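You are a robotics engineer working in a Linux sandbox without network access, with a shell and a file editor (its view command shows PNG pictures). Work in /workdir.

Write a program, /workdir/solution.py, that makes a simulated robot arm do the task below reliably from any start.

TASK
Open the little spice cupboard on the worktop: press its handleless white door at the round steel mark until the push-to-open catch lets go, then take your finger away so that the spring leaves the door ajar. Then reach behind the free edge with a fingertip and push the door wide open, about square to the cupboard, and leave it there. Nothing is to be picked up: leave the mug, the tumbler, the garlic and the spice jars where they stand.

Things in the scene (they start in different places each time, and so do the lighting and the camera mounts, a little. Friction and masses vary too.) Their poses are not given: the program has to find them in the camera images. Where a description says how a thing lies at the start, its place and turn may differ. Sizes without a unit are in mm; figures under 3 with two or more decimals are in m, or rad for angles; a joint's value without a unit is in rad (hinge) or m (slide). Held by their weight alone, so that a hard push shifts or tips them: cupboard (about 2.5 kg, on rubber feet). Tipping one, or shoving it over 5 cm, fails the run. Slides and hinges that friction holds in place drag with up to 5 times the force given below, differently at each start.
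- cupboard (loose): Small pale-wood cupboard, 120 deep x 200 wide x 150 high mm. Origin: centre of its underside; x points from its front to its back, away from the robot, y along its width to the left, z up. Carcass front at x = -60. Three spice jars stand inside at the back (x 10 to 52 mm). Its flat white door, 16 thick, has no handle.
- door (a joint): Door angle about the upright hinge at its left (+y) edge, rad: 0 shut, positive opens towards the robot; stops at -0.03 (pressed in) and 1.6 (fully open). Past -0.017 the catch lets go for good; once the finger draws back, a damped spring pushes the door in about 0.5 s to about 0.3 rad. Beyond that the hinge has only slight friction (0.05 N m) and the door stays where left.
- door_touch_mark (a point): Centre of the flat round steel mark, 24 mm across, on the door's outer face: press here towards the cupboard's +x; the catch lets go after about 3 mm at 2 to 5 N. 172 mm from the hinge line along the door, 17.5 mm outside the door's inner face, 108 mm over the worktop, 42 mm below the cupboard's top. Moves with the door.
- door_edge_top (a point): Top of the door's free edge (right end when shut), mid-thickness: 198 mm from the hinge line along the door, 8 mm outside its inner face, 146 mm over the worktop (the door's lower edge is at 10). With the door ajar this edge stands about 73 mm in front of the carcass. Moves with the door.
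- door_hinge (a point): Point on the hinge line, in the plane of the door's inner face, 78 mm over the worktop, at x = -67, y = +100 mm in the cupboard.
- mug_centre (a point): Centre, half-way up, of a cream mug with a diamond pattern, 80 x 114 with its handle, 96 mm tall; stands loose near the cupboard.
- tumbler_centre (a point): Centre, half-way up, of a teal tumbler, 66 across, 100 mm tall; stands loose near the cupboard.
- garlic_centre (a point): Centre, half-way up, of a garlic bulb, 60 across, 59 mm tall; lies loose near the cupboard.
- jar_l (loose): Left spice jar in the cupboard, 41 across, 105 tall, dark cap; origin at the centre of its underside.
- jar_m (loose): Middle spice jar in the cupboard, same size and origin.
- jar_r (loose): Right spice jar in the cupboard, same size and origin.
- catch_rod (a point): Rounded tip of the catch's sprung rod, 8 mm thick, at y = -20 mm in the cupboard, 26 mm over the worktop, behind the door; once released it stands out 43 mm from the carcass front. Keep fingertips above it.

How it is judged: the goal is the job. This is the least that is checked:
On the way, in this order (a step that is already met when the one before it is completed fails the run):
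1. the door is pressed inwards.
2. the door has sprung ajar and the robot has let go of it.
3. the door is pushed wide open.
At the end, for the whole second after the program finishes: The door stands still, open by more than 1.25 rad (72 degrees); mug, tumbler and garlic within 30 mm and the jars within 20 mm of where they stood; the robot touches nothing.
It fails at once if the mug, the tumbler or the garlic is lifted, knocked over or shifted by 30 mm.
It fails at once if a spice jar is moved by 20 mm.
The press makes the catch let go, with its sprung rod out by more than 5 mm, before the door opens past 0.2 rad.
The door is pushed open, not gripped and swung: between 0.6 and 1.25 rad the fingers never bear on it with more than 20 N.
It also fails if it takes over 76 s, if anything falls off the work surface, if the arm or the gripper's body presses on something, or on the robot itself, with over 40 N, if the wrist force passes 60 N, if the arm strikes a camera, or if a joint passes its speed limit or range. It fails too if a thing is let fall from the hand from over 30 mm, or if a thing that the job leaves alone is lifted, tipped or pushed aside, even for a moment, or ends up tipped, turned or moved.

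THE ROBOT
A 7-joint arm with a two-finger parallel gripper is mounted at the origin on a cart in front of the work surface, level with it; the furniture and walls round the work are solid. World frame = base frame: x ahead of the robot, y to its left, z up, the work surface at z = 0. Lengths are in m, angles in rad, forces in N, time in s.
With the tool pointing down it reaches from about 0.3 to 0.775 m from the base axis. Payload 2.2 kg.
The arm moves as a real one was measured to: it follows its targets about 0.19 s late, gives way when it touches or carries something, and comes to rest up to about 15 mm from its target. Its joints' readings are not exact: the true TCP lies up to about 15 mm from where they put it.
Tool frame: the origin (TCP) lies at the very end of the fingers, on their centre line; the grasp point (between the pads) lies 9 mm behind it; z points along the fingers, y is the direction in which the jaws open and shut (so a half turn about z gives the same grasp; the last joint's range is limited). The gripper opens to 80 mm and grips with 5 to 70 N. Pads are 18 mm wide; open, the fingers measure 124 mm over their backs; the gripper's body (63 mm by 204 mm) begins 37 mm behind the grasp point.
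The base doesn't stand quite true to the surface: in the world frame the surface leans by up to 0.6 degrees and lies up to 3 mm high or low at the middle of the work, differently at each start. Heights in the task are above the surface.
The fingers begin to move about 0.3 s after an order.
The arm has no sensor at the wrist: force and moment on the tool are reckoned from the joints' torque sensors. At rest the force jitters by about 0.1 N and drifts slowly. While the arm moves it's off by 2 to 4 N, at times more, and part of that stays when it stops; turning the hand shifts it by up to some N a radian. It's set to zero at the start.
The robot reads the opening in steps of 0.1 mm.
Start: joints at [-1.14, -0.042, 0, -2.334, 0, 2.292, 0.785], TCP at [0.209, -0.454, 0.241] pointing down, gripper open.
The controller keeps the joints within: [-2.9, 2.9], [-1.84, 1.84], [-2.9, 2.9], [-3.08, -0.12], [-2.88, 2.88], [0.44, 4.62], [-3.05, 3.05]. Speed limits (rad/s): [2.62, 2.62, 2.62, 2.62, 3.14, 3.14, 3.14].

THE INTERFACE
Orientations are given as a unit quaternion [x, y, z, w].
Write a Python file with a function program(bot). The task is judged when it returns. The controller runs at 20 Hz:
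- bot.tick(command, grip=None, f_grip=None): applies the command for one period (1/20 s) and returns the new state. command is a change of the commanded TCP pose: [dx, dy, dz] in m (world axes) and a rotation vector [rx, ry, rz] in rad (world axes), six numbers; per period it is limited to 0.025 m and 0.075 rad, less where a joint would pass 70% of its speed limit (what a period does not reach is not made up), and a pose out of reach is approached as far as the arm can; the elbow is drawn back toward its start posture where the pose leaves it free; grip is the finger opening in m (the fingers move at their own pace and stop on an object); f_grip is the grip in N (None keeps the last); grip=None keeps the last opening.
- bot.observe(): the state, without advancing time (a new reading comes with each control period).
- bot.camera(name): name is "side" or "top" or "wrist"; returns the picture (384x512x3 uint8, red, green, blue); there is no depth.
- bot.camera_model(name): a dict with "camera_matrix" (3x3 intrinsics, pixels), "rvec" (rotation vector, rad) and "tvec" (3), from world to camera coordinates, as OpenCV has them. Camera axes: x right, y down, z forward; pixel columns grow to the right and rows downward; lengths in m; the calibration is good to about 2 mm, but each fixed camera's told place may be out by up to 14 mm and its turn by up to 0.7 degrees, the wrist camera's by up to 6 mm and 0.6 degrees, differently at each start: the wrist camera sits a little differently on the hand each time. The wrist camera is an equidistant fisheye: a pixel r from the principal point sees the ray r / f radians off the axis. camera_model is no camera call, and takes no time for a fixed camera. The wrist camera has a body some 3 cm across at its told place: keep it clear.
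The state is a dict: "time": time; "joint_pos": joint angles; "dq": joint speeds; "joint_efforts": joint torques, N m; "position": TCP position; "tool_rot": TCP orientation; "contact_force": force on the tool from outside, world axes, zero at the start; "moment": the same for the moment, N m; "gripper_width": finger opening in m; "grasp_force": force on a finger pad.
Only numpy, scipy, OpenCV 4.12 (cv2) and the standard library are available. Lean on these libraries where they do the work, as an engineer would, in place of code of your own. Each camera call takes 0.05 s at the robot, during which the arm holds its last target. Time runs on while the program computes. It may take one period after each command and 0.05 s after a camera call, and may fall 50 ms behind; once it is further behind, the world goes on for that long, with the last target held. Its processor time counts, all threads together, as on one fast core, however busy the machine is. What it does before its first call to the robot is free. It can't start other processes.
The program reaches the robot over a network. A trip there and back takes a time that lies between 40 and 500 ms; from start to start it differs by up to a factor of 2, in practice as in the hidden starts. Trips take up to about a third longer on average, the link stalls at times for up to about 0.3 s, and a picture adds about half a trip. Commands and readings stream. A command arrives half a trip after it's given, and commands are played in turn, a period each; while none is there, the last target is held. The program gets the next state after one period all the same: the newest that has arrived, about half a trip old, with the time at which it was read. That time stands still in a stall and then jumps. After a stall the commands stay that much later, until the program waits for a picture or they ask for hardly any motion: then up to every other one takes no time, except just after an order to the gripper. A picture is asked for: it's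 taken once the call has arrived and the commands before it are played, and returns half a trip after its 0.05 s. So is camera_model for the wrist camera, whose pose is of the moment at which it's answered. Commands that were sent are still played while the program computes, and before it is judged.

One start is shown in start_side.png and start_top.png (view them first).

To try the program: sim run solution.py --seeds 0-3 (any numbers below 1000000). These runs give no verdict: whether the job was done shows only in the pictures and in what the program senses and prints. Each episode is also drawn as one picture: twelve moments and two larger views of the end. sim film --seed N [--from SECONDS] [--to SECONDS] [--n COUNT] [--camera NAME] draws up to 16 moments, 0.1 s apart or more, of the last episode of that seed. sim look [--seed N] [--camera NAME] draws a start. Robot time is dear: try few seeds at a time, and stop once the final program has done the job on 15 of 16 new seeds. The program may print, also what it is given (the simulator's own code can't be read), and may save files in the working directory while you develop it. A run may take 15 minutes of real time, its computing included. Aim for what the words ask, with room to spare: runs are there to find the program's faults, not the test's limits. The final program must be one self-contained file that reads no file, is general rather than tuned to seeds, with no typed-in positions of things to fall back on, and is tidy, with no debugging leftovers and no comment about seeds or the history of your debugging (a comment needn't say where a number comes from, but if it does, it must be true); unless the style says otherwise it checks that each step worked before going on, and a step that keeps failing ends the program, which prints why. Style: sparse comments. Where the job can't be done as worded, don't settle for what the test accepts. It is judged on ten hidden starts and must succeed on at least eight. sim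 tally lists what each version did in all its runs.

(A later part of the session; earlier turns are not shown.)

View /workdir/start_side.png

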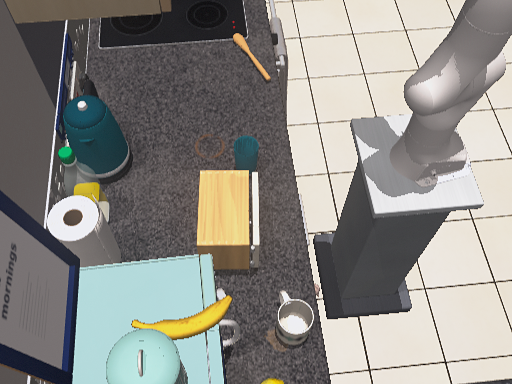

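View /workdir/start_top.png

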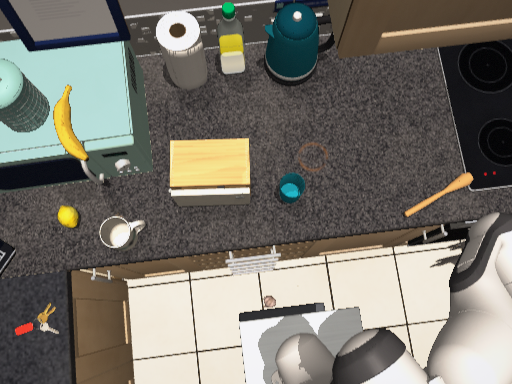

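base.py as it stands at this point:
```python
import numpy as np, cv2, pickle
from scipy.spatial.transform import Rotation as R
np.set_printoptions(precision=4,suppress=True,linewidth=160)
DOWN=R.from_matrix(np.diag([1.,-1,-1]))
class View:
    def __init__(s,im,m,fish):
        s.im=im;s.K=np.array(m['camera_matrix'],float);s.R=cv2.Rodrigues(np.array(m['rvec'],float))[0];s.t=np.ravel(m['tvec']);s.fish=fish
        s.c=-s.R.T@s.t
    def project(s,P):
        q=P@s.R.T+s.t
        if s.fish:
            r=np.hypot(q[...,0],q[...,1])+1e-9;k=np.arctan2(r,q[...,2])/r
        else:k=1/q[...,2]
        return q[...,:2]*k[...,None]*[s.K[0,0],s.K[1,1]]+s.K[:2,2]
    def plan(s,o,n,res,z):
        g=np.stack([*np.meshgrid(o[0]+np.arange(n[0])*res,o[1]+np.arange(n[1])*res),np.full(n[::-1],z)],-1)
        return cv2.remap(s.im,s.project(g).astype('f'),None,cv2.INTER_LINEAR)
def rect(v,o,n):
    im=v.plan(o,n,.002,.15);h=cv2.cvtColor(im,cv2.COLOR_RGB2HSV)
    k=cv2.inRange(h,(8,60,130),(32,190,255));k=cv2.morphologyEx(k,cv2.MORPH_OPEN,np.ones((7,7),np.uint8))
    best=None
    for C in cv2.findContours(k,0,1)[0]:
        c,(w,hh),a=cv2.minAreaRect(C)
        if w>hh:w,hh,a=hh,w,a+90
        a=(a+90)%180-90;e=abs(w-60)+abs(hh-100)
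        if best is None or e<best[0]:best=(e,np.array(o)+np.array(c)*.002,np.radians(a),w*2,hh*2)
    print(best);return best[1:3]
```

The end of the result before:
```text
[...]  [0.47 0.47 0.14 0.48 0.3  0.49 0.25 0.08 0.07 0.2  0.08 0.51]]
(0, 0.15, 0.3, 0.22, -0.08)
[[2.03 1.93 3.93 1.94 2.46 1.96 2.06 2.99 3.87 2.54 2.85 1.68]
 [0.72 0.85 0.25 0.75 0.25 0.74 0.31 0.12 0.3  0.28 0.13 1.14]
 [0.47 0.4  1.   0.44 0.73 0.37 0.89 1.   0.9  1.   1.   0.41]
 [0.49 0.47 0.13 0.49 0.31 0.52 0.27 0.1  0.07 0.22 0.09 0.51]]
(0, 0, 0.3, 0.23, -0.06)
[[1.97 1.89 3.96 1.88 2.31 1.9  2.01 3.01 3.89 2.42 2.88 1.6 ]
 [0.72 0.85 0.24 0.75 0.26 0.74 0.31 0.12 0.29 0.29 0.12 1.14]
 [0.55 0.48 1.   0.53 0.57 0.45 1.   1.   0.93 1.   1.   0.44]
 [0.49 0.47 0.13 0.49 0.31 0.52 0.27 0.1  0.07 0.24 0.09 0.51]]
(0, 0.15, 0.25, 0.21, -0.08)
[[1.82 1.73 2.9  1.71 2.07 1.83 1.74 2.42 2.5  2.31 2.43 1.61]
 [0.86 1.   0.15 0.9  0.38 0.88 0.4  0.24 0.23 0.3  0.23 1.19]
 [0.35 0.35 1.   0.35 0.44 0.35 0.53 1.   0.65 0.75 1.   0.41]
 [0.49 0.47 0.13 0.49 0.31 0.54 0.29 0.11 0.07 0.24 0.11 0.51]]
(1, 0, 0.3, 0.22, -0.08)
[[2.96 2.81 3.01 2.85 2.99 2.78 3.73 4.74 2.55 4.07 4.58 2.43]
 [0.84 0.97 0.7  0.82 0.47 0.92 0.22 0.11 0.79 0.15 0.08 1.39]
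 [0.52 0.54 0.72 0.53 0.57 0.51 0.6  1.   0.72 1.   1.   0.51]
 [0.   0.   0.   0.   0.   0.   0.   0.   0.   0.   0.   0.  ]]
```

```bash
cd /workdir; OMP_NUM_THREADS=1 python3 plan.py "[(0,.15,.2,.21,-.08),(0,.15,.15,.21,-.08)]" v; sed -i 's/^    D=lambda/    b=np.arctan2(y-.07,x-.09);T=lambda t,dy=0:R.from_rotvec(t*np.array([np.sin(b),-np.cos(b),0]))*R.from_rotvec([0,0,yaw+dy])*DOWN\n    D=lambda/' plan.py;  OMP_NUM_THREADS=1 python3 plan.py "[(0,.15,.3,.21,-.08),(0,.15,.2,.21,-.08)]" v
```

```text
(0, 0.15, 0.2, 0.21, -0.08)
[[ 1.75  1.    0.35  0.49 -0.14  0.4   0.33 -2.23 -0.43  2.79  1.28  0.02  0.2   0.55 -2.45 -0.2   2.61  2.56]
 [ 1.66  1.14  0.35  0.47 -0.13  0.43  0.31 -2.18 -0.42  2.76  1.29  0.06  0.24  0.49 -2.38 -0.21  2.58  2.58]
 [ 2.    0.4   0.46  0.13 -0.5   0.28  0.57 -2.49 -0.27  2.9   0.59 -0.23 -0.29  0.76 -2.95  0.47  2.69  1.49]
 [ 1.64  1.04  0.35  0.49 -0.19  0.4   0.3  -2.23 -0.41  2.79  1.27 -0.03  0.2   0.51 -2.44 -0.19  2.61  2.56]
 [ 1.9   0.53  0.34  0.31 -0.34  0.31  0.43 -2.41 -0.36  2.88  0.94 -0.31 -0.09  0.84 -2.76  0.15  2.7   2.03]
 [ 1.77  1.02  0.35  0.57 -0.14  0.43  0.37 -2.2  -0.42  2.78  1.13 -0.01  0.17  0.59 -2.49 -0.19  2.62  2.41]
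 [ 1.65  0.55  0.34  0.31 -0.4   0.26  0.31 -2.47 -0.37  2.9   1.18 -0.37 -0.    0.75 -2.69  0.    2.69  2.4 ]
 [ 2.07  0.38  0.57  0.13 -0.45  0.14  0.37 -2.65 -0.41  2.97  1.27 -0.44 -0.17  0.98 -2.81  0.33  2.7   2.3 ]
 [ 1.72  0.51  0.47  0.07 -0.72  0.26  0.57 -2.52 -0.16  2.91  0.41 -0.35 -0.33  0.63 -3.01  0.46  2.69  1.37]
 [ 2.19  0.4   0.51  0.26 -0.19  0.23  0.41 -2.52 -0.5   2.9   1.38 -0.23  0.01  0.96 -2.68 -0.02  2.69  2.54]
 [ 2.14  0.38  0.57  0.14 -0.39  0.15  0.42 -2.64 -0.4   2.97  1.2  -0.34 -0.21  1.01 -2.83  0.41  2.69  2.18]
 [ 1.57  1.19  0.41  0.51 -0.28  0.55  0.45 -2.03 -0.35  2.69  0.65 -0.21  0.11  0.57 -2.57 -0.12  2.65  1.84]]
(0, 0.15, 0.15, 0.21, -0.08)
[[ 1.69  1.12  0.35  0.49 -0.16  0.42  0.37 -2.2  -0.4   2.71  1.24  0.02  0.2   0.55 -2.45 -0.2   2.61  2.56]
 [ 1.61  1.27  0.35  0.47 -0.15  0.45  0.35 -2.14 -0.39  2.69  1.25  0.06  0.24  0.49 -2.38 -0.21  2.58  2.58]
 [ 1.74  0.57  0.35  0.13 -0.49  0.28  0.57 -2.46 -0.28  2.82  0.61 -0.23 -0.29  0.76 -2.95  0.47  2.69  1.49]
 [ 1.59  1.18  0.35  0.49 -0.22  0.41  0.34 -2.2  -0.37  2.71  1.23 -0.03  0.2   0.51 -2.44 -0.19  2.61  2.56]
 [ 1.8   0.68  0.34  0.31 -0.36  0.32  0.46 -2.38 -0.34  2.8   0.92 -0.31 -0.09  0.84 -2.76  0.15  2.7   2.03]
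 [ 1.72  1.13  0.35  0.57 -0.16  0.45  0.4  -2.16 -0.39  2.7   1.11 -0.01  0.17  0.59 -2.49 -0.19  2.62  2.41]
 [ 1.59  0.72  0.31  0.34 -0.43  0.26  0.36 -2.44 -0.32  2.83  1.13 -0.37 -0.    0.75 -2.69  0.    2.69  2.4 ]
 [ 1.92  0.54  0.36  0.16 -0.49  0.14  0.43 -2.63 -0.32  2.9   1.19 -0.44 -0.17  0.99 -2.81  0.33  2.7   2.3 ]
 [ 1.45  0.7   0.34  0.07 -0.68  0.26  0.54 -2.49 -0.19  2.83  0.45 -0.35 -0.33  0.63 -3.01  0.46  2.69  1.37]
 [ 2.1   0.53  0.38  0.28 -0.23  0.24  0.47 -2.5  -0.42  2.83  1.31 -0.23  0.01  0.96 -2.68 -0.02  2.69  2.54]
 [ 2.01  0.53  0.44  0.17 -0.43  0.16  0.48 -2.62 -0.33  2.89  1.14 -0.34 -0.21  1.01 -2.83  0.41  2.69  2.18]
 [ 1.55  1.19  0.41  0.51 -0.27  0.56  0.45 -1.99 -0.35  2.62  0.66 -0.21  0.11  0.57 -2.57 -0.12  2.65  1.84]]
(0, 0.15, 0.3, 0.21, -0.08)
[[ 1.89  0.69  0.35  0.48 -0.07  0.39  0.25 -2.3  -0.38  2.97  1.23  0.02  0.2   0.55 -2.45 -0.2   2.61  2.56]
 [ 1.79  0.82  0.35  0.47 -0.08  0.42  0.24 -2.25 -0.37  2.94  1.24  0.06  0.24  0.49 -2.38 -0.21  2.58  2.58]
 [ 4.55  0.08  1.    0.11 -0.31  0.26  0.36 -2.54 -0.46  3.07  0.77 -0.27 -0.15  0.79 -2.97  0.22  2.87  1.7 ]
 [ 1.78  0.72  0.35  0.48 -0.13  0.39  0.22 -2.3  -0.36  2.97  1.23 -0.03  0.2   0.51 -2.44 -0.19  2.61  2.56]
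 [ 2.29  0.27  0.72  0.31 -0.22  0.3   0.29 -2.47 -0.42  3.04  1.   -0.31 -0.09  0.84 -2.76  0.15  2.7   2.03]
 [ 1.91  0.73  0.35  0.51 -0.08  0.42  0.29 -2.26 -0.4   2.95  1.13 -0.01  0.17  0.59 -2.49 -0.19  2.62  2.41]
 [ 1.9   0.24  0.79  0.26 -0.26  0.25  0.16 -2.53 -0.36  3.07  1.17 -0.37 -0.    0.75 -2.69  0.    2.69  2.4 ]
 [ 2.56  0.12  1.    0.08 -0.34  0.12  0.23 -2.71 -0.45  3.12  1.3  -0.44 -0.2   0.98 -2.8   0.37  2.66  2.27]
 [ 4.53  0.06  1.    0.05 -0.48  0.23  0.3  -2.57 -0.44  3.09  0.68 -0.39 -0.17  0.65 -3.03  0.21  2.91  1.59]
 [ 2.42  0.09  1.    0.2  -0.03  0.22  0.24 -2.59 -0.39  3.1   1.28 -0.23  0.01  0.96 -2.68 -0.02  2.69  2.54]
 [ 2.52  0.1   1.    0.13 -0.24  0.14  0.25 -2.7  -0.41  3.13  1.2  -0.36 -0.2   1.   -2.81  0.37  2.67  2.19]
 [ 1.69  1.08  0.41  0.51 -0.21  0.52  0.36 -2.1  -0.46  2.86  0.76 -0.21  0.11  0.57 -2.57 -0.12  2.65  1.84]]
(0, 0.15, 0.2, 0.21, -0.08)
[[ 1.74  0.96  0.35  0.49 -0.16  0.41  0.35 -2.24 -0.37  2.8   1.21  0.02  0.2   0.55 -2.45 -0.2   2.61  2.56]
 [ 1.66  1.11  0.35  0.47 -0.16  0.44  0.34 -2.18 -0.36  2.78  1.22  0.06  0.24  0.49 -2.38 -0.21  2.58  2.58]
 [ 1.85  0.4   0.4   0.13 -0.42  0.27  0.49 -2.49 -0.4   2.91  0.72 -0.23 -0.29  0.76 -2.95  0.47  2.69  1.49]
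 [ 1.63  1.01  0.35  0.49 -0.22  0.41  0.33 -2.23 -0.35  2.8   1.2  -0.03  0.2   0.51 -2.44 -0.19  2.61  2.56]
 [ 1.89  0.53  0.36  0.31 -0.33  0.31  0.42 -2.41 -0.38  2.87  0.96 -0.31 -0.09  0.84 -2.76  0.15  2.7   2.03]
 [ 1.77  1.01  0.35  0.56 -0.16  0.44  0.38 -2.2  -0.39  2.78  1.1  -0.01  0.17  0.59 -2.49 -0.19  2.62  2.41]
 [ 1.64  0.54  0.31  0.31 -0.41  0.26  0.33 -2.47 -0.32  2.91  1.13 -0.37 -0.    0.75 -2.69  0.    2.69  2.4 ]
 [ 1.99  0.39  0.51  0.14 -0.47  0.14  0.4  -2.66 -0.3   2.99  1.17 -0.44 -0.17  0.99 -2.81  0.33  2.7   2.3 ]
 [ 1.53  0.46  0.41  0.07 -0.59  0.24  0.44 -2.52 -0.36  2.92  0.61 -0.35 -0.33  0.63 -3.01  0.46  2.69  1.37]
 [ 2.15  0.39  0.46  0.25 -0.22  0.23  0.44 -2.53 -0.37  2.93  1.26 -0.23  0.01  0.96 -2.68 -0.02  2.69  2.54]
 [ 2.09  0.39  0.62  0.15 -0.41  0.15  0.45 -2.65 -0.32  2.98  1.12 -0.34 -0.21  1.01 -2.83  0.41  2.69  2.18]
 [ 1.57  1.19  0.41  0.51 -0.24  0.54  0.41 -2.03 -0.42  2.7   0.73 -0.21  0.11  0.57 -2.57 -0.12  2.65  1.84]]
```

```bash
cd /workdir; cat > t.py <<'E'
from base import *
ims=[]
for f in ('641','601'):
  D=pickle.load(open(f'd/p_{f}.pkl','rb'))
  for i in (1,5):
    n,im,m,s=D['shots'][i];v=View(im,m,True);Rt=R.from_quat(s['tool_rot'])
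    print(Rt.inv().apply(v.c-s['position']),(Rt.inv()*R.from_matrix(v.R.T)).as_matrix()[:,2])
    P=Rt.apply([[.009,y,z] for y in(-.009,0,.009) for z in(0,-.018)])+s['position']
    b=cv2.resize(im[220:364,190:380,::-1],None,fx=4,fy=4,interpolation=cv2.INTER_CUBIC)
    for u in v.project(P):cv2.circle(b,tuple(((u-[190,220]+.5)*4).astype(int).tolist()),3,(0,0,255),-1)
    ims.append(b)
cv2.imwrite('m.png',np.vstack([np.hstack(ims[i:i+2]) for i in (0,2)]))
E
python3 t.py
```

View /workdir/m.png

```text
[ 0.066  -0.0072 -0.0915] [-0.3067  0.0014  0.9518]
[ 0.066  -0.0072 -0.0915] [-0.3067  0.0014  0.9518]
[ 0.066  -0.0072 -0.0915] [-0.3067  0.0014  0.9518]
[ 0.066  -0.0072 -0.0915] [-0.3067  0.0014  0.9518]
```

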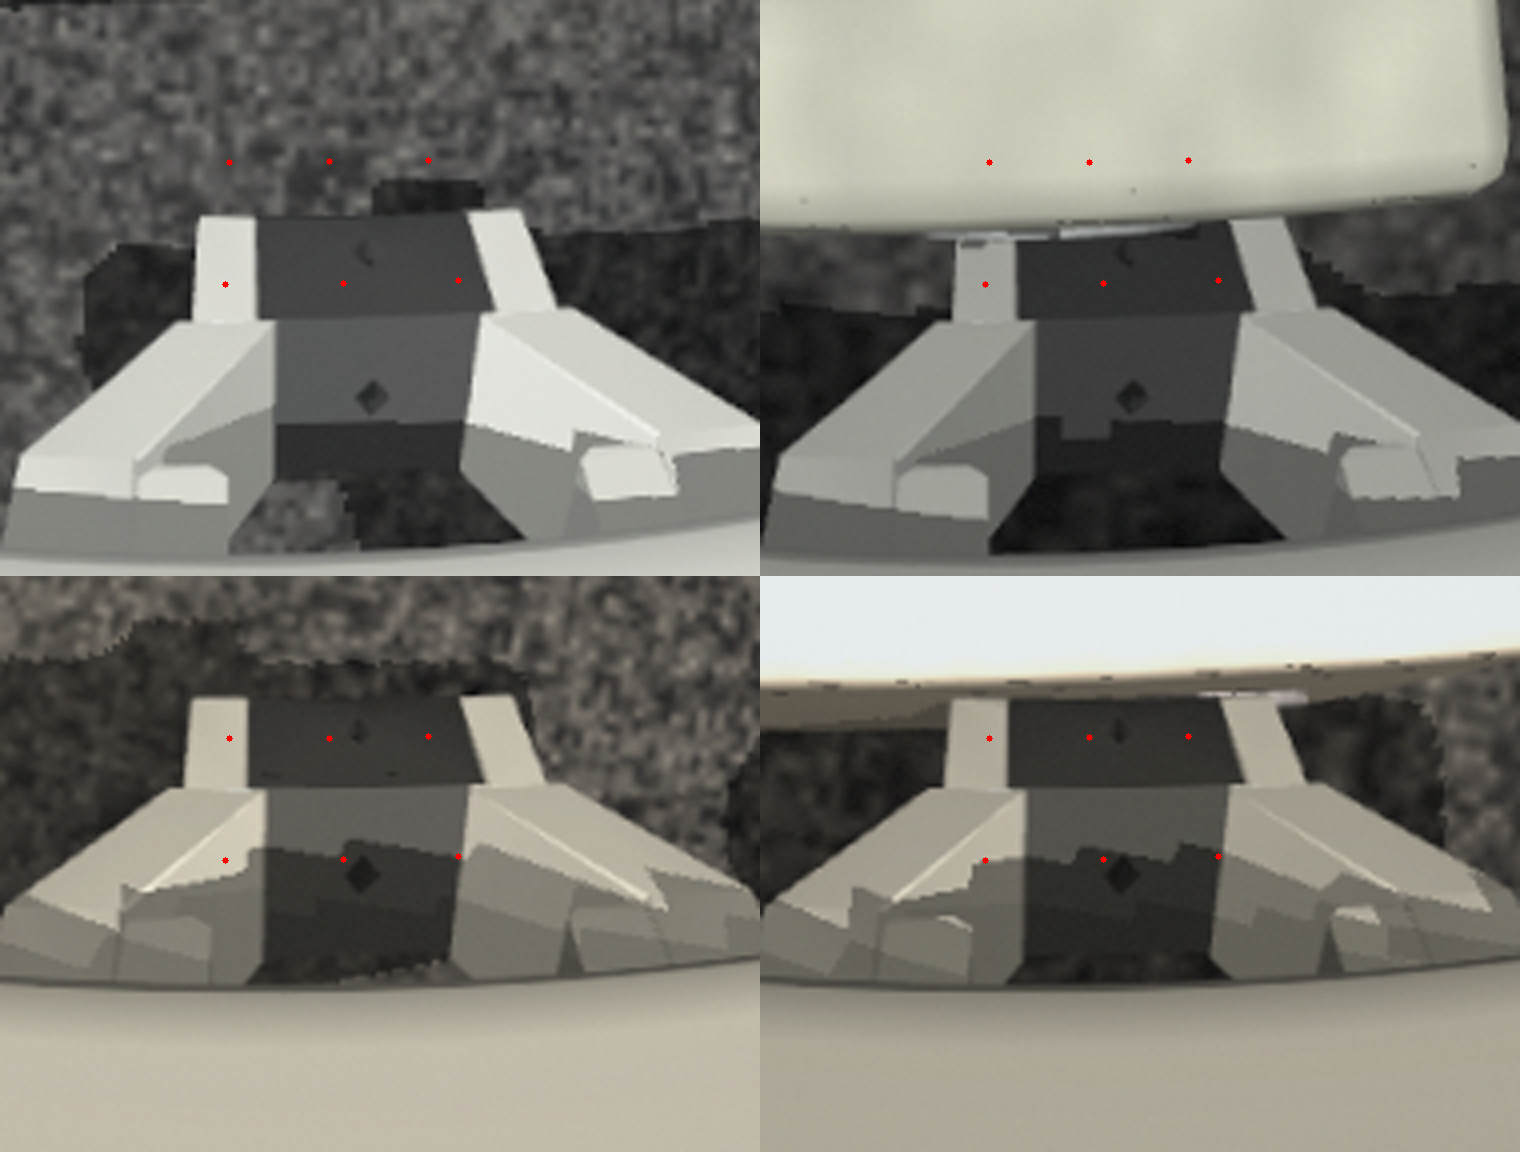

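```bash
cd /workdir; cat > solution.py <<'E'
"""Open the push-to-open spice cupboard: press the door, let it spring ajar, push it wide."""
from typing import NamedTuple

import cv2
import numpy as np
from scipy.optimize import least_squares
from scipy.spatial.transform import Rotation

PERIOD = 0.05
LAST_START = 58.0  # no new attempt begins after this time

# The cupboard, in its own frame.
HALF_DEPTH, HALF_WIDTH, HEIGHT = 0.060, 0.100, 0.150
HINGE_X, HINGE_Y = -0.067, 0.100
DOOR_LENGTH, DOOR_THICKNESS, DOOR_TOP = 0.198, 0.016, 0.146
MARK_ALONG, MARK_OUT, MARK_HEIGHT = 0.172, 0.0175, 0.108

# The shut fingers, in the tool frame.
TIP_HALF_X, PADS_HALF_Y, SHOULDER_HALF_Y = 0.009, 0.0096, 0.020
DOWN = Rotation.from_matrix(np.diag([1.0, -1.0, -1.0]))

TILT = 0.2  # lets the fingertip lead; much more takes the arm near a singularity
SURVEY = (-0.070, -0.020, 0.250)
HOVER = (-0.125, -0.040, 0.220)
PRESS_FORCES = (7.0, 8.5, 10.0)
PRESS_SPEED = 0.005
PUSH_ALONG, PUSH_HEIGHT, PUSH_FORCE_LIMIT = 0.170, 0.122, 12.0
HAND_TURN = 0.75  # share of the door's angle that the hand follows, to spare the last joint
AJAR, WIDE_ENOUGH, WIDE = 0.2, 1.42, 1.53

WOOD, WHITE = 0, 1


class Failure(Exception):
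    pass


def turn(yaw):
    return Rotation.from_rotvec([0.0, 0.0, yaw])


def smooth_steps(duration):
    u = np.linspace(0.0, 1.0, max(int(duration / PERIOD), 2) + 1)[1:]
    return u * u * (3.0 - 2.0 * u)


class Cupboard(NamedTuple):
    x: float
    y: float
    z: float
    yaw: float
    door: float

    def point(self, x, y, z):
        c, s = np.cos(self.yaw), np.sin(self.yaw)
        return np.array([self.x + c * x - s * y, self.y + s * x + c * y, self.z + z])

    def door_point(self, along, out, z):
        c, s = np.cos(self.door), np.sin(self.door)
        return self.point(HINGE_X - s * along - c * out, HINGE_Y - c * along + s * out, z)

    def top_corners(self):
        return [self.point(i * HALF_DEPTH, j * HALF_WIDTH, HEIGHT)
                for i, j in ((-1, -1), (1, -1), (1, 1), (-1, 1))]

    def door_corners(self):
        return [self.door_point(i * DOOR_LENGTH, j * DOOR_THICKNESS, DOOR_TOP)
                for i, j in ((0, 0), (0, 1), (1, 1), (1, 0))]

    def top_edges(self):
        corners = self.top_corners()
        return [(corners[i - 1], corners[i], WOOD, 24) for i in range(4)]

    def door_edges(self):
        a, b, c, d = self.door_corners()
        return [(b, c, WHITE, 30), (c, d, WHITE, 4), (d, a, WHITE, 30)]

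    def edges(self):
        return self.top_edges() + self.door_edges()

    def hand(self, tilt=0.0, yaw=0.0):
        return turn(self.yaw + yaw) * Rotation.from_rotvec([0.0, -tilt, 0.0]) * DOWN


class Picture:
    """A camera picture. Edges are (start, end, channel, samples), bright on their left."""

    def __init__(self, bot, name):
        rgb = bot.camera(name).astype(np.float32)
        model = bot.camera_model(name)
        self.channels = cv2.GaussianBlur(
            np.dstack([np.maximum(rgb[..., 0] - rgb[..., 2], 0.0), rgb[..., 2]]), (0, 0), 0.8)
        self.matrix = np.asarray(model["camera_matrix"], float)
        self.rotation = cv2.Rodrigues(np.asarray(model["rvec"], float))[0]
        self.centre = -self.rotation.T @ np.ravel(model["tvec"])
        self.fisheye = name == "wrist"
        self.usable = np.zeros(rgb.shape[:2], np.uint8)
        self.usable[6:-6, 6:-6] = 1

    def project(self, points):
        p = (points - self.centre) @ self.rotation.T
        radius = np.hypot(p[..., 0], p[..., 1]) + 1e-12
        scale = np.arctan2(radius, p[..., 2]) / radius if self.fisheye else 1.0 / p[..., 2]
        return p[..., :2] * scale[..., None] * np.diag(self.matrix)[:2] + self.matrix[:2, 2]

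    def hide_gripper(self, tcp):
        u, v = self.project(tcp).astype(int)
        self.usable[v - 28:, u - 70:u + 70] = 0
        self.usable[v - 5:, u - 130:u + 130] = 0
        self.usable[v + 20:] = 0

    def plan_view(self, origin, size, cell, z):
        xs, ys = (o + np.arange(0.0, s, cell) for o, s in zip(origin, size))
        grid = np.stack(np.broadcast_arrays(xs[None, :], ys[:, None], z), axis=-1)
        return cv2.remap(self.channels, self.project(grid).astype(np.float32), None, cv2.INTER_LINEAR)

    def trace(self, edges):
        """Pixels along the edges, with unit normals towards the bright side."""
        points = np.vstack([a + np.linspace(0.1, 0.9, n)[:, None] * (b - a) for a, b, _, n in edges])
        ahead = np.vstack([np.tile(0.01 * (b - a), (n, 1)) for a, b, _, n in edges])
        pixels = self.project(points)
        tangent = self.project(points + ahead) - pixels
        normals = tangent[:, ::-1] * [1.0, -1.0]
        return pixels, normals / np.linalg.norm(normals, axis=1, keepdims=True)

    def steps(self, edges, offsets, span):
        """The rise in brightness across each edge sample, at the given pixel offsets from it."""
        pixels, normals = self.trace(edges)
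        channel = np.repeat([e[2] for e in edges], [e[3] for e in edges])

        def read(image, shifts):
            where = pixels[:, None] + normals[:, None] * shifts[None, :, None]
            return cv2.remap(image, where.astype(np.float32), None, cv2.INTER_LINEAR)

        rise = read(self.channels, offsets + span) - read(self.channels, offsets - span)
        seen = read(self.usable, offsets).all(axis=1)
        return rise[np.arange(len(pixels)), :, channel] * seen[:, None], seen

    def contrast(self, edges):
        rise, seen = self.steps(edges, np.zeros(1), 2.5)
        return np.clip(rise, -60.0, 60.0).sum() / max(seen.sum(), 20)

    def support(self, edges):
        """The share of the visible edge samples that the picture confirms."""
        rise, seen = self.steps(edges, np.arange(-2.0, 2.1, 0.5), 1.0)
        return (rise.max(axis=1) > 10.0).sum() / max(seen.sum(), 20)

    def fit(self, model, start, spread, reaches):
        """Parameters near `start` that lay the edges of `model` on those in the picture."""
        start = np.asarray(start, float)
        best = start
        for reach in reaches:
            offsets = np.arange(-reach, reach + 0.1, 0.25)
            pixels, normals = self.trace(model(best))
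            rise, _ = self.steps(model(best), offsets, 1.0)
            found = pixels + normals * offsets[rise.argmax(axis=1), None]
            strong = rise.max(axis=1) > 10.0

            def misfit(p):
                gaps = ((self.trace(model(p))[0] - found) * normals).sum(axis=1)
                return np.r_[gaps[strong], (p - start) / spread]

            best = least_squares(misfit, best, loss="soft_l1", x_scale=spread, ftol=1e-4).x
        return best


def search_cupboard(picture, origin, size, yaws):
    """Match the shut cupboard's outline against a plan view at the height of its top."""
    cell, half = 0.004, 32
    plan = picture.plan_view(origin, size, cell, HEIGHT)
    candidates = []
    for yaw in yaws:
        shape = Cupboard(half * cell, half * cell, 0.0, yaw, 0.0)
        template = np.zeros((2 * half + 1, 2 * half + 1, 2), np.float32)
        for corners, colour in ((shape.top_corners(), (110, 120)), (shape.door_corners(), (0, 200))):
            outline = np.round(np.array(corners)[:, :2] / cell * 16).astype(np.int32)
            cv2.fillConvexPoly(template, outline, colour, shift=4)
        _, score, _, place = cv2.minMaxLoc(cv2.matchTemplate(plan, template, cv2.TM_CCOEFF_NORMED))
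        x, y = origin + (np.array(place) + half) * cell
        candidates.append((score, Cupboard(x, y, 0.0, yaw, 0.0)))
    score, cupboard = max(candidates)
    return cupboard if score > 0.5 else None


def measure_cupboard(picture, guess):
    """Refine the cupboard's pose and find its door's angle; None if the picture disagrees."""
    spread = np.array([0.01, 0.01, 0.01, 0.05, 0.05])
    body = Cupboard(*picture.fit(lambda p: Cupboard(*p).top_edges(), guess, spread, (16, 8, 4)))
    body = max((body._replace(door=angle) for angle in np.arange(-0.03, 1.64, 0.015)),
               key=lambda c: picture.contrast(c.door_edges()))
    cupboard = Cupboard(*picture.fit(lambda p: Cupboard(*p).edges(), body, spread, (6, 3)))
    if picture.support(cupboard.top_edges()) > 0.6 and picture.support(cupboard.door_edges()) > 0.4:
        return cupboard
    return None


def measure_camera_shift(picture, tcp, hand):
    """How far the wrist camera sits from its told place, in the tool frame, by the fingertips."""
    axes = hand.as_matrix()

    def tip_edges(shift):
        def at(y, z):
            return tcp + axes @ (np.array([TIP_HALF_X, y, z]) - shift)
        inner, outer, length = PADS_HALF_Y, PADS_HALF_Y + 0.0045, 0.012
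        return [(at(inner, 0.0), at(inner, -length), WHITE, 12),
                (at(-inner, -length), at(-inner, 0.0), WHITE, 12),
                (at(outer, 0.0), at(inner, 0.0), WHITE, 6),
                (at(-inner, 0.0), at(-outer, 0.0), WHITE, 6)]

    grid = np.arange(-0.009, 0.0091, 0.001)
    start = max((np.array([x, y, 0.0]) for x in grid for y in grid),
                key=lambda shift: picture.contrast(tip_edges(shift)))
    shift = picture.fit(tip_edges, start, np.full(3, 0.005), (4, 2))
    if picture.support(tip_edges(shift)) > 0.8 and np.linalg.norm(shift) < 0.012:
        return shift
    return None


class Arm:
    """Moves the shut fingers to absolute poses."""

    def __init__(self, bot):
        self.bot = bot
        self.state = bot.observe()
        self.goal, self.goal_hand = self.position, self.hand

    @property
    def position(self):
        return np.array(self.state["position"])

    @property
    def hand(self):
        return Rotation.from_quat(self.state["tool_rot"])

    @property
    def force(self):
        return np.array(self.state["contact_force"])

    def tick(self, shift=(0.0, 0.0, 0.0), spin=(0.0, 0.0, 0.0)):
        self.state = self.bot.tick(np.r_[shift, spin], grip=0.0, f_grip=20.0)

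    def step_to(self, position, hand):
        self.tick(position - self.goal, (hand * self.goal_hand.inv()).as_rotvec())
        self.goal, self.goal_hand = position, hand

    def move(self, position, hand=None, speed=0.15, force_limit=np.inf):
        """Go in a straight line; False if a rise in force cut the move short."""
        start, start_hand, rest = self.goal, self.goal_hand, self.force
        spin = np.zeros(3) if hand is None else (hand * start_hand.inv()).as_rotvec()
        duration = max(np.linalg.norm(position - start) / speed, np.linalg.norm(spin) / 0.7, 0.4)
        for u in smooth_steps(duration):
            self.step_to(start + u * (position - start), Rotation.from_rotvec(u * spin) * start_hand)
            if np.linalg.norm(self.force - rest) > force_limit:
                return False
        return True

    def wait(self):
        self.bot.camera_model("wrist")  # answered only once all commands have been played
        for i in range(30):
            self.tick()
            if i >= 5 and np.abs(self.state["dq"]).max() < 0.015:
                break

    def settle(self, tolerance):
        """Come to rest and take up the offset that the arm leaves from its target."""
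        self.wait()
        for _ in range(3):
            error = self.goal - self.position
            if np.linalg.norm(error) < tolerance:
                return
            spin = (self.goal_hand * self.hand.inv()).as_rotvec()
            for _ in range(5):
                self.tick(error / 5, spin / 5)
            self.wait()
        if np.linalg.norm(self.goal - self.position) > tolerance + 0.004:
            raise Failure("the arm does not reach its target")


class Job:
    def __init__(self, bot):
        self.bot = bot
        self.arm = Arm(bot)
        self.cupboard = None
        self.camera_shift = None

    def report(self, text):
        print(f"{self.arm.state['time']:5.1f} s  {text}")

    def find_cupboard(self):
        rough = search_cupboard(Picture(self.bot, "top"), np.array([0.25, -0.45]), (0.7, 1.05),
                                np.arange(-0.9, 0.91, 0.06))
        if rough is None:
            raise Failure("the top camera does not show the cupboard")
        self.arm.move(rough.point(*SURVEY), rough.hand(TILT), speed=0.22)
        self.arm.wait()
        picture = Picture(self.bot, "wrist")
        picture.hide_gripper(self.arm.position)
        near = search_cupboard(picture, np.array([rough.x, rough.y]) - 0.19, (0.38, 0.38),
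                               rough.yaw + np.arange(-0.15, 0.16, 0.03))
        self.cupboard = near and measure_cupboard(picture, near)
        if self.cupboard is None:
            raise Failure("the wrist camera does not show the cupboard")

    def look(self):
        """Measure the cupboard and its door from above, clear of both."""
        for offset in ((0.0, 0.0, 0.0), (0.02, 0.02, 0.02), (-0.01, -0.02, 0.03)):
            self.arm.move(self.cupboard.point(*np.add(HOVER, offset)), self.cupboard.hand(TILT))
            self.arm.settle(0.012)
            picture = Picture(self.bot, "wrist")
            if self.camera_shift is None:
                self.camera_shift = measure_camera_shift(picture, self.arm.position, self.arm.hand)
                if self.camera_shift is None:
                    continue
            picture.centre += self.arm.hand.apply(self.camera_shift)
            picture.hide_gripper(self.arm.position)
            cupboard = measure_cupboard(picture, self.cupboard)
            if cupboard is not None:
                self.cupboard = cupboard
                self.report("cupboard at ({:.4f}, {:.4f}, {:.4f}), turned {:.3f}, door at {:.3f} rad"
                            .format(*cupboard))
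                return
        raise Failure("cannot make out the fingertips, the cupboard and its door")

    def press(self, force):
        """Press the mark until the door bottoms out, then draw back and up."""
        arm, cupboard = self.arm, self.cupboard._replace(door=0.0)
        hand = cupboard.hand(TILT)
        inward = turn(cupboard.yaw).apply([1.0, 0.0, 0.0])
        touch = cupboard.door_point(MARK_ALONG, MARK_OUT, MARK_HEIGHT) - hand.apply([TIP_HALF_X, 0.0, 0.0])
        arm.move(touch - 0.035 * inward + [0.0, 0.0, 0.01], hand, speed=0.1)
        arm.move(touch - 0.014 * inward, speed=0.04)
        arm.settle(0.003)

        rest = -arm.force @ inward
        drag = load = 0.0
        last_time = None
        for _ in range(int(10.0 / PERIOD)):
            error = touch - arm.position
            depth = -error @ inward
            load = -arm.force @ inward - rest - drag
            if load > force or depth > 0.012:
                break
            if arm.state["time"] == last_time:  # the link has stalled: don't press on blind
                arm.tick()
                continue
            last_time = arm.state["time"]
            step = PRESS_SPEED * PERIOD * inward
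            if depth < -0.003:  # still in free air: track the force's bias and stay in line
                drag = np.clip(drag + 0.1 * load, -2.5, 2.5)
                step += 0.04 * (error + depth * inward)
            arm.tick(step)
            arm.goal = arm.goal + PRESS_SPEED * PERIOD * inward
        self.report(f"pressed {1000 * depth:.1f} mm deep with {load:.1f} N")
        arm.move(touch - 0.075 * inward + [0.0, 0.0, 0.015], speed=0.07)
        arm.move(arm.goal + [0.0, 0.0, 0.06])

    def push(self):
        """Lower the fingertips behind the free edge, sweep the door round, then back off and up."""
        arm, cupboard = self.arm, self.cupboard

        def pose(angle, gap, height=PUSH_HEIGHT):
            slant = (1.0 - HAND_TURN) * angle
            reach = TIP_HALF_X * np.cos(slant) + SHOULDER_HALF_Y * np.sin(slant)
            return (cupboard._replace(door=angle).door_point(PUSH_ALONG, -reach - gap, height),
                    cupboard.hand(yaw=-HAND_TURN * angle))

        room = -HALF_DEPTH - HINGE_X + PUSH_ALONG * np.sin(cupboard.door) - 2 * TIP_HALF_X
        gap = min(0.4 * room, 0.02)
        above = DOOR_TOP + 0.025
        arm.move(*pose(cupboard.door, gap, above))
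        arm.settle(0.003)
        if not arm.move(*pose(cupboard.door, gap), speed=0.04, force_limit=9.0):
            self.report("the fingertips met something on the way down")
            arm.move(*pose(cupboard.door, gap, above))
            return
        arm.settle(0.005)

        rest = arm.force
        start = cupboard.door - gap / PUSH_ALONG
        first, _ = pose(start, 0.0)
        slack = arm.goal - first
        for u in smooth_steps(1.5 + 2.5 * (WIDE - start)):
            angle = start + u * (WIDE - start)
            position, _ = pose(angle, 0.0)
            arm.step_to(position + (1.0 - u) * slack, pose(max(angle, cupboard.door), 0.0)[1])
            if np.linalg.norm(arm.force - rest) > PUSH_FORCE_LIMIT:
                self.report("the door resists")
                break
        else:
            arm.settle(0.004)
        arm.move(*pose(angle, 0.02), speed=0.05)
        arm.move(*pose(angle, 0.025, above + 0.02), speed=0.1)

    def repeat(self, attempts, least_angle, complaint):
        """Make the attempts in turn until the door is seen to stand at `least_angle` or wider."""
        for attempt in attempts:
            if self.arm.state["time"] > LAST_START:
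                raise Failure(f"out of time: {complaint}")
            attempt()
            self.look()
            if self.cupboard.door >= least_angle:
                return
        raise Failure(complaint)

    def run(self):
        self.find_cupboard()
        self.look()
        self.repeat([lambda f=f: self.press(f) for f in PRESS_FORCES], AJAR, "the door has not sprung ajar")
        self.repeat([self.push] * 3, WIDE_ENOUGH, "the door is not wide open")


def program(bot):
    job = Job(bot)
    try:
        job.run()
        job.report("done: the door stands wide open")
    except Failure as failure:
        job.report(f"stopped: {failure}")
E
for s in $(seq 11 46); do sim look --seed $s --camera top >/dev/null; done; ls pics | grep look | wc -l
cat > t.py <<'E'
import pickle,time,solution as S,numpy as np,cv2
from scipy.spatial.transform import Rotation as R
np.set_printoptions(precision=4,suppress=True,linewidth=160)
class B:
    def __init__(s,im,m):s.im,s.m=im,m
    def camera(s,n):return s.im
    def camera_model(s,n):return s.m
def draw(im,p,edges):
    for u in p.trace(edges)[0]:cv2.circle(im,tuple(np.round(u*16).astype(int).tolist()),12,(0,0,255),-1,shift=4)
if __name__=='__main__':
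  m=pickle.load(open('d/probe.pkl','rb'))['shots'][0][2];ims=[]
  ml=cv2.minMaxLoc;sc=[]
  def f(x):r=ml(x);sc.append(r[1]);return r
  cv2.minMaxLoc=f
  for k,i in enumerate([*range(7,18),*range(19,55)]):
    im=cv2.imread(f'pics/look_{i}.png');p=S.Picture(B(im[...,::-1],m),'top');t=time.time();sc.clear()
    c=S.search_cupboard(p,np.array([.25,-.45]),(.7,1.05),np.arange(-.9,.91,.06));print(k,np.array(c),round(max(sc),2),round(time.time()-t,2))
    draw(im,p,c.edges());draw(im,p,c._replace(door=1.6).door_edges());ims.append(im[70:290,90:390])
  ims.append(ims[0]*0)
  cv2.imwrite('m.png',np.vstack([np.hstack(ims[i:i+6]) for i in range(0,48,6)]))
  for f in('641','601'):
    D=pickle.load(open(f'd/p_{f}.pkl','rb'))
    for i in(1,2,3,6):
        n,im,m,s=D['shots'][i];p=S.Picture(B(im,m),n);t=time.time();print(S.measure_camera_shift(p,s['position'],R.from_quat(s['tool_rot'])),time.time()-t)
E
python3 t.py
```

View /workdir/m.png

```text
54
0 [0.642 0.206 0.    0.06  0.   ] 0.88 0.25
1 [0.634 0.194 0.    0.06  0.   ] 0.88 0.23
2 [ 0.666  0.198  0.    -0.     0.   ] 0.88 0.25
3 [0.542 0.17  0.    0.48  0.   ] 0.92 0.22
4 [ 0.662  0.15   0.    -0.     0.   ] 0.9 0.22
5 [0.59  0.166 0.    0.24  0.   ] 0.92 0.23
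6 [ 0.662  0.098  0.    -0.     0.   ] 0.92 0.22
7 [0.634 0.238 0.    0.24  0.   ] 0.91 0.24
8 [0.59  0.182 0.    0.12  0.   ] 0.92 0.28
9 [0.598 0.178 0.    0.06  0.   ] 0.91 0.27
10 [ 0.606  0.042  0.    -0.12   0.   ] 0.85 0.2
11 [ 0.606  0.122  0.    -0.12   0.   ] 0.91 0.21
12 [0.638 0.202 0.    0.06  0.   ] 0.88 0.23
13 [0.638 0.194 0.    0.18  0.   ] 0.88 0.21
14 [0.618 0.098 0.    0.18  0.   ] 0.84 0.21
15 [ 0.63   0.146  0.    -0.24   0.   ] 0.92 0.22
16 [0.666 0.198 0.    0.36  0.   ] 0.88 0.23
17 [0.622 0.134 0.    0.24  0.   ] 0.89 0.22
18 [ 0.574  0.134  0.    -0.     0.   ] 0.84 0.24
19 [ 0.626  0.194  0.    -0.06   0.   ] 0.86 0.24
20 [ 0.662  0.058  0.    -0.24   0.   ] 0.83 0.27
21 [0.69 0.21 0.   0.24 0.  ] 0.84 0.22
22 [ 0.526  0.002  0.    -0.24   0.   ] 0.91 0.24
23 [0.622 0.17  0.    0.18  0.   ] 0.83 0.26
24 [ 0.566  0.002  0.    -0.3    0.   ] 0.93 0.23
25 [ 0.554 -0.014  0.    -0.3    0.   ] 0.91 0.22
26 [ 0.646  0.158  0.    -0.     0.   ] 0.86 0.27
27 [ 0.578  0.098  0.    -0.12   0.   ] 0.88 0.23
28 [ 0.638  0.11   0.    -0.18   0.   ] 0.92 0.23
29 [0.606 0.186 0.    0.3   0.   ] 0.87 0.23
30 [ 0.594  0.046  0.    -0.18   0.   ] 0.85 0.22
31 [0.654 0.198 0.    0.12  0.   ] 0.9 0.23
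32 [0.606 0.114 0.    0.18  0.   ] 0.92 0.25
33 [0.63  0.182 0.    0.12  0.   ] 0.89 0.23
34 [ 0.642  0.094  0.    -0.     0.   ] 0.94 0.23
35 [ 0.578  0.058  0.    -0.06   0.   ] 0.88 0.23
36 [ 0.622  0.002  0.    -0.18   0.   ] 0.89 0.26
37 [ 0.598  0.074  0.    -0.     0.   ] 0.91 0.24
38 [ 0.646  0.158  0.    -0.     0.   ] 0.93 0.23
39 [ 0.674  0.198  0.    -0.     0.   ] 0.87 0.23
40 [ 0.594  0.086  0.    -0.12   0.   ] 0.91 0.28
41 [ 0.634  0.15   0.    -0.     0.   ] 0.86 0.28
42 [ 0.63  0.09  0.   -0.18  0.  ] 0.9 0.29
43 [ 0.658  0.07   0.    -0.     0.   ] 0.91 0.27
44 [0.67  0.194 0.    0.24  0.   ] 0.88 0.27
45 [0.582 0.126 0.    0.24  0.   ] 0.89 0.27
46 [0.598 0.114 0.    0.36  0.   ] 0.92 0.31
[ 0.0038 -0.0029  0.003 ] 0.2565646171569824
[ 0.004  -0.0029  0.0028] 0.21793603897094727
[ 0.0039 -0.0029  0.0029] 0.25713562965393066
[ 0.004  -0.0029  0.0028] 0.28541994094848633
[-0.0034 -0.0022 -0.0013] 0.21570706367492676
[-0.0034 -0.0022 -0.0014] 0.24055743217468262
[-0.0034 -0.0022 -0.0012] 0.21410083770751953
[-0.0034 -0.0022 -0.0013] 0.23729991912841797
```

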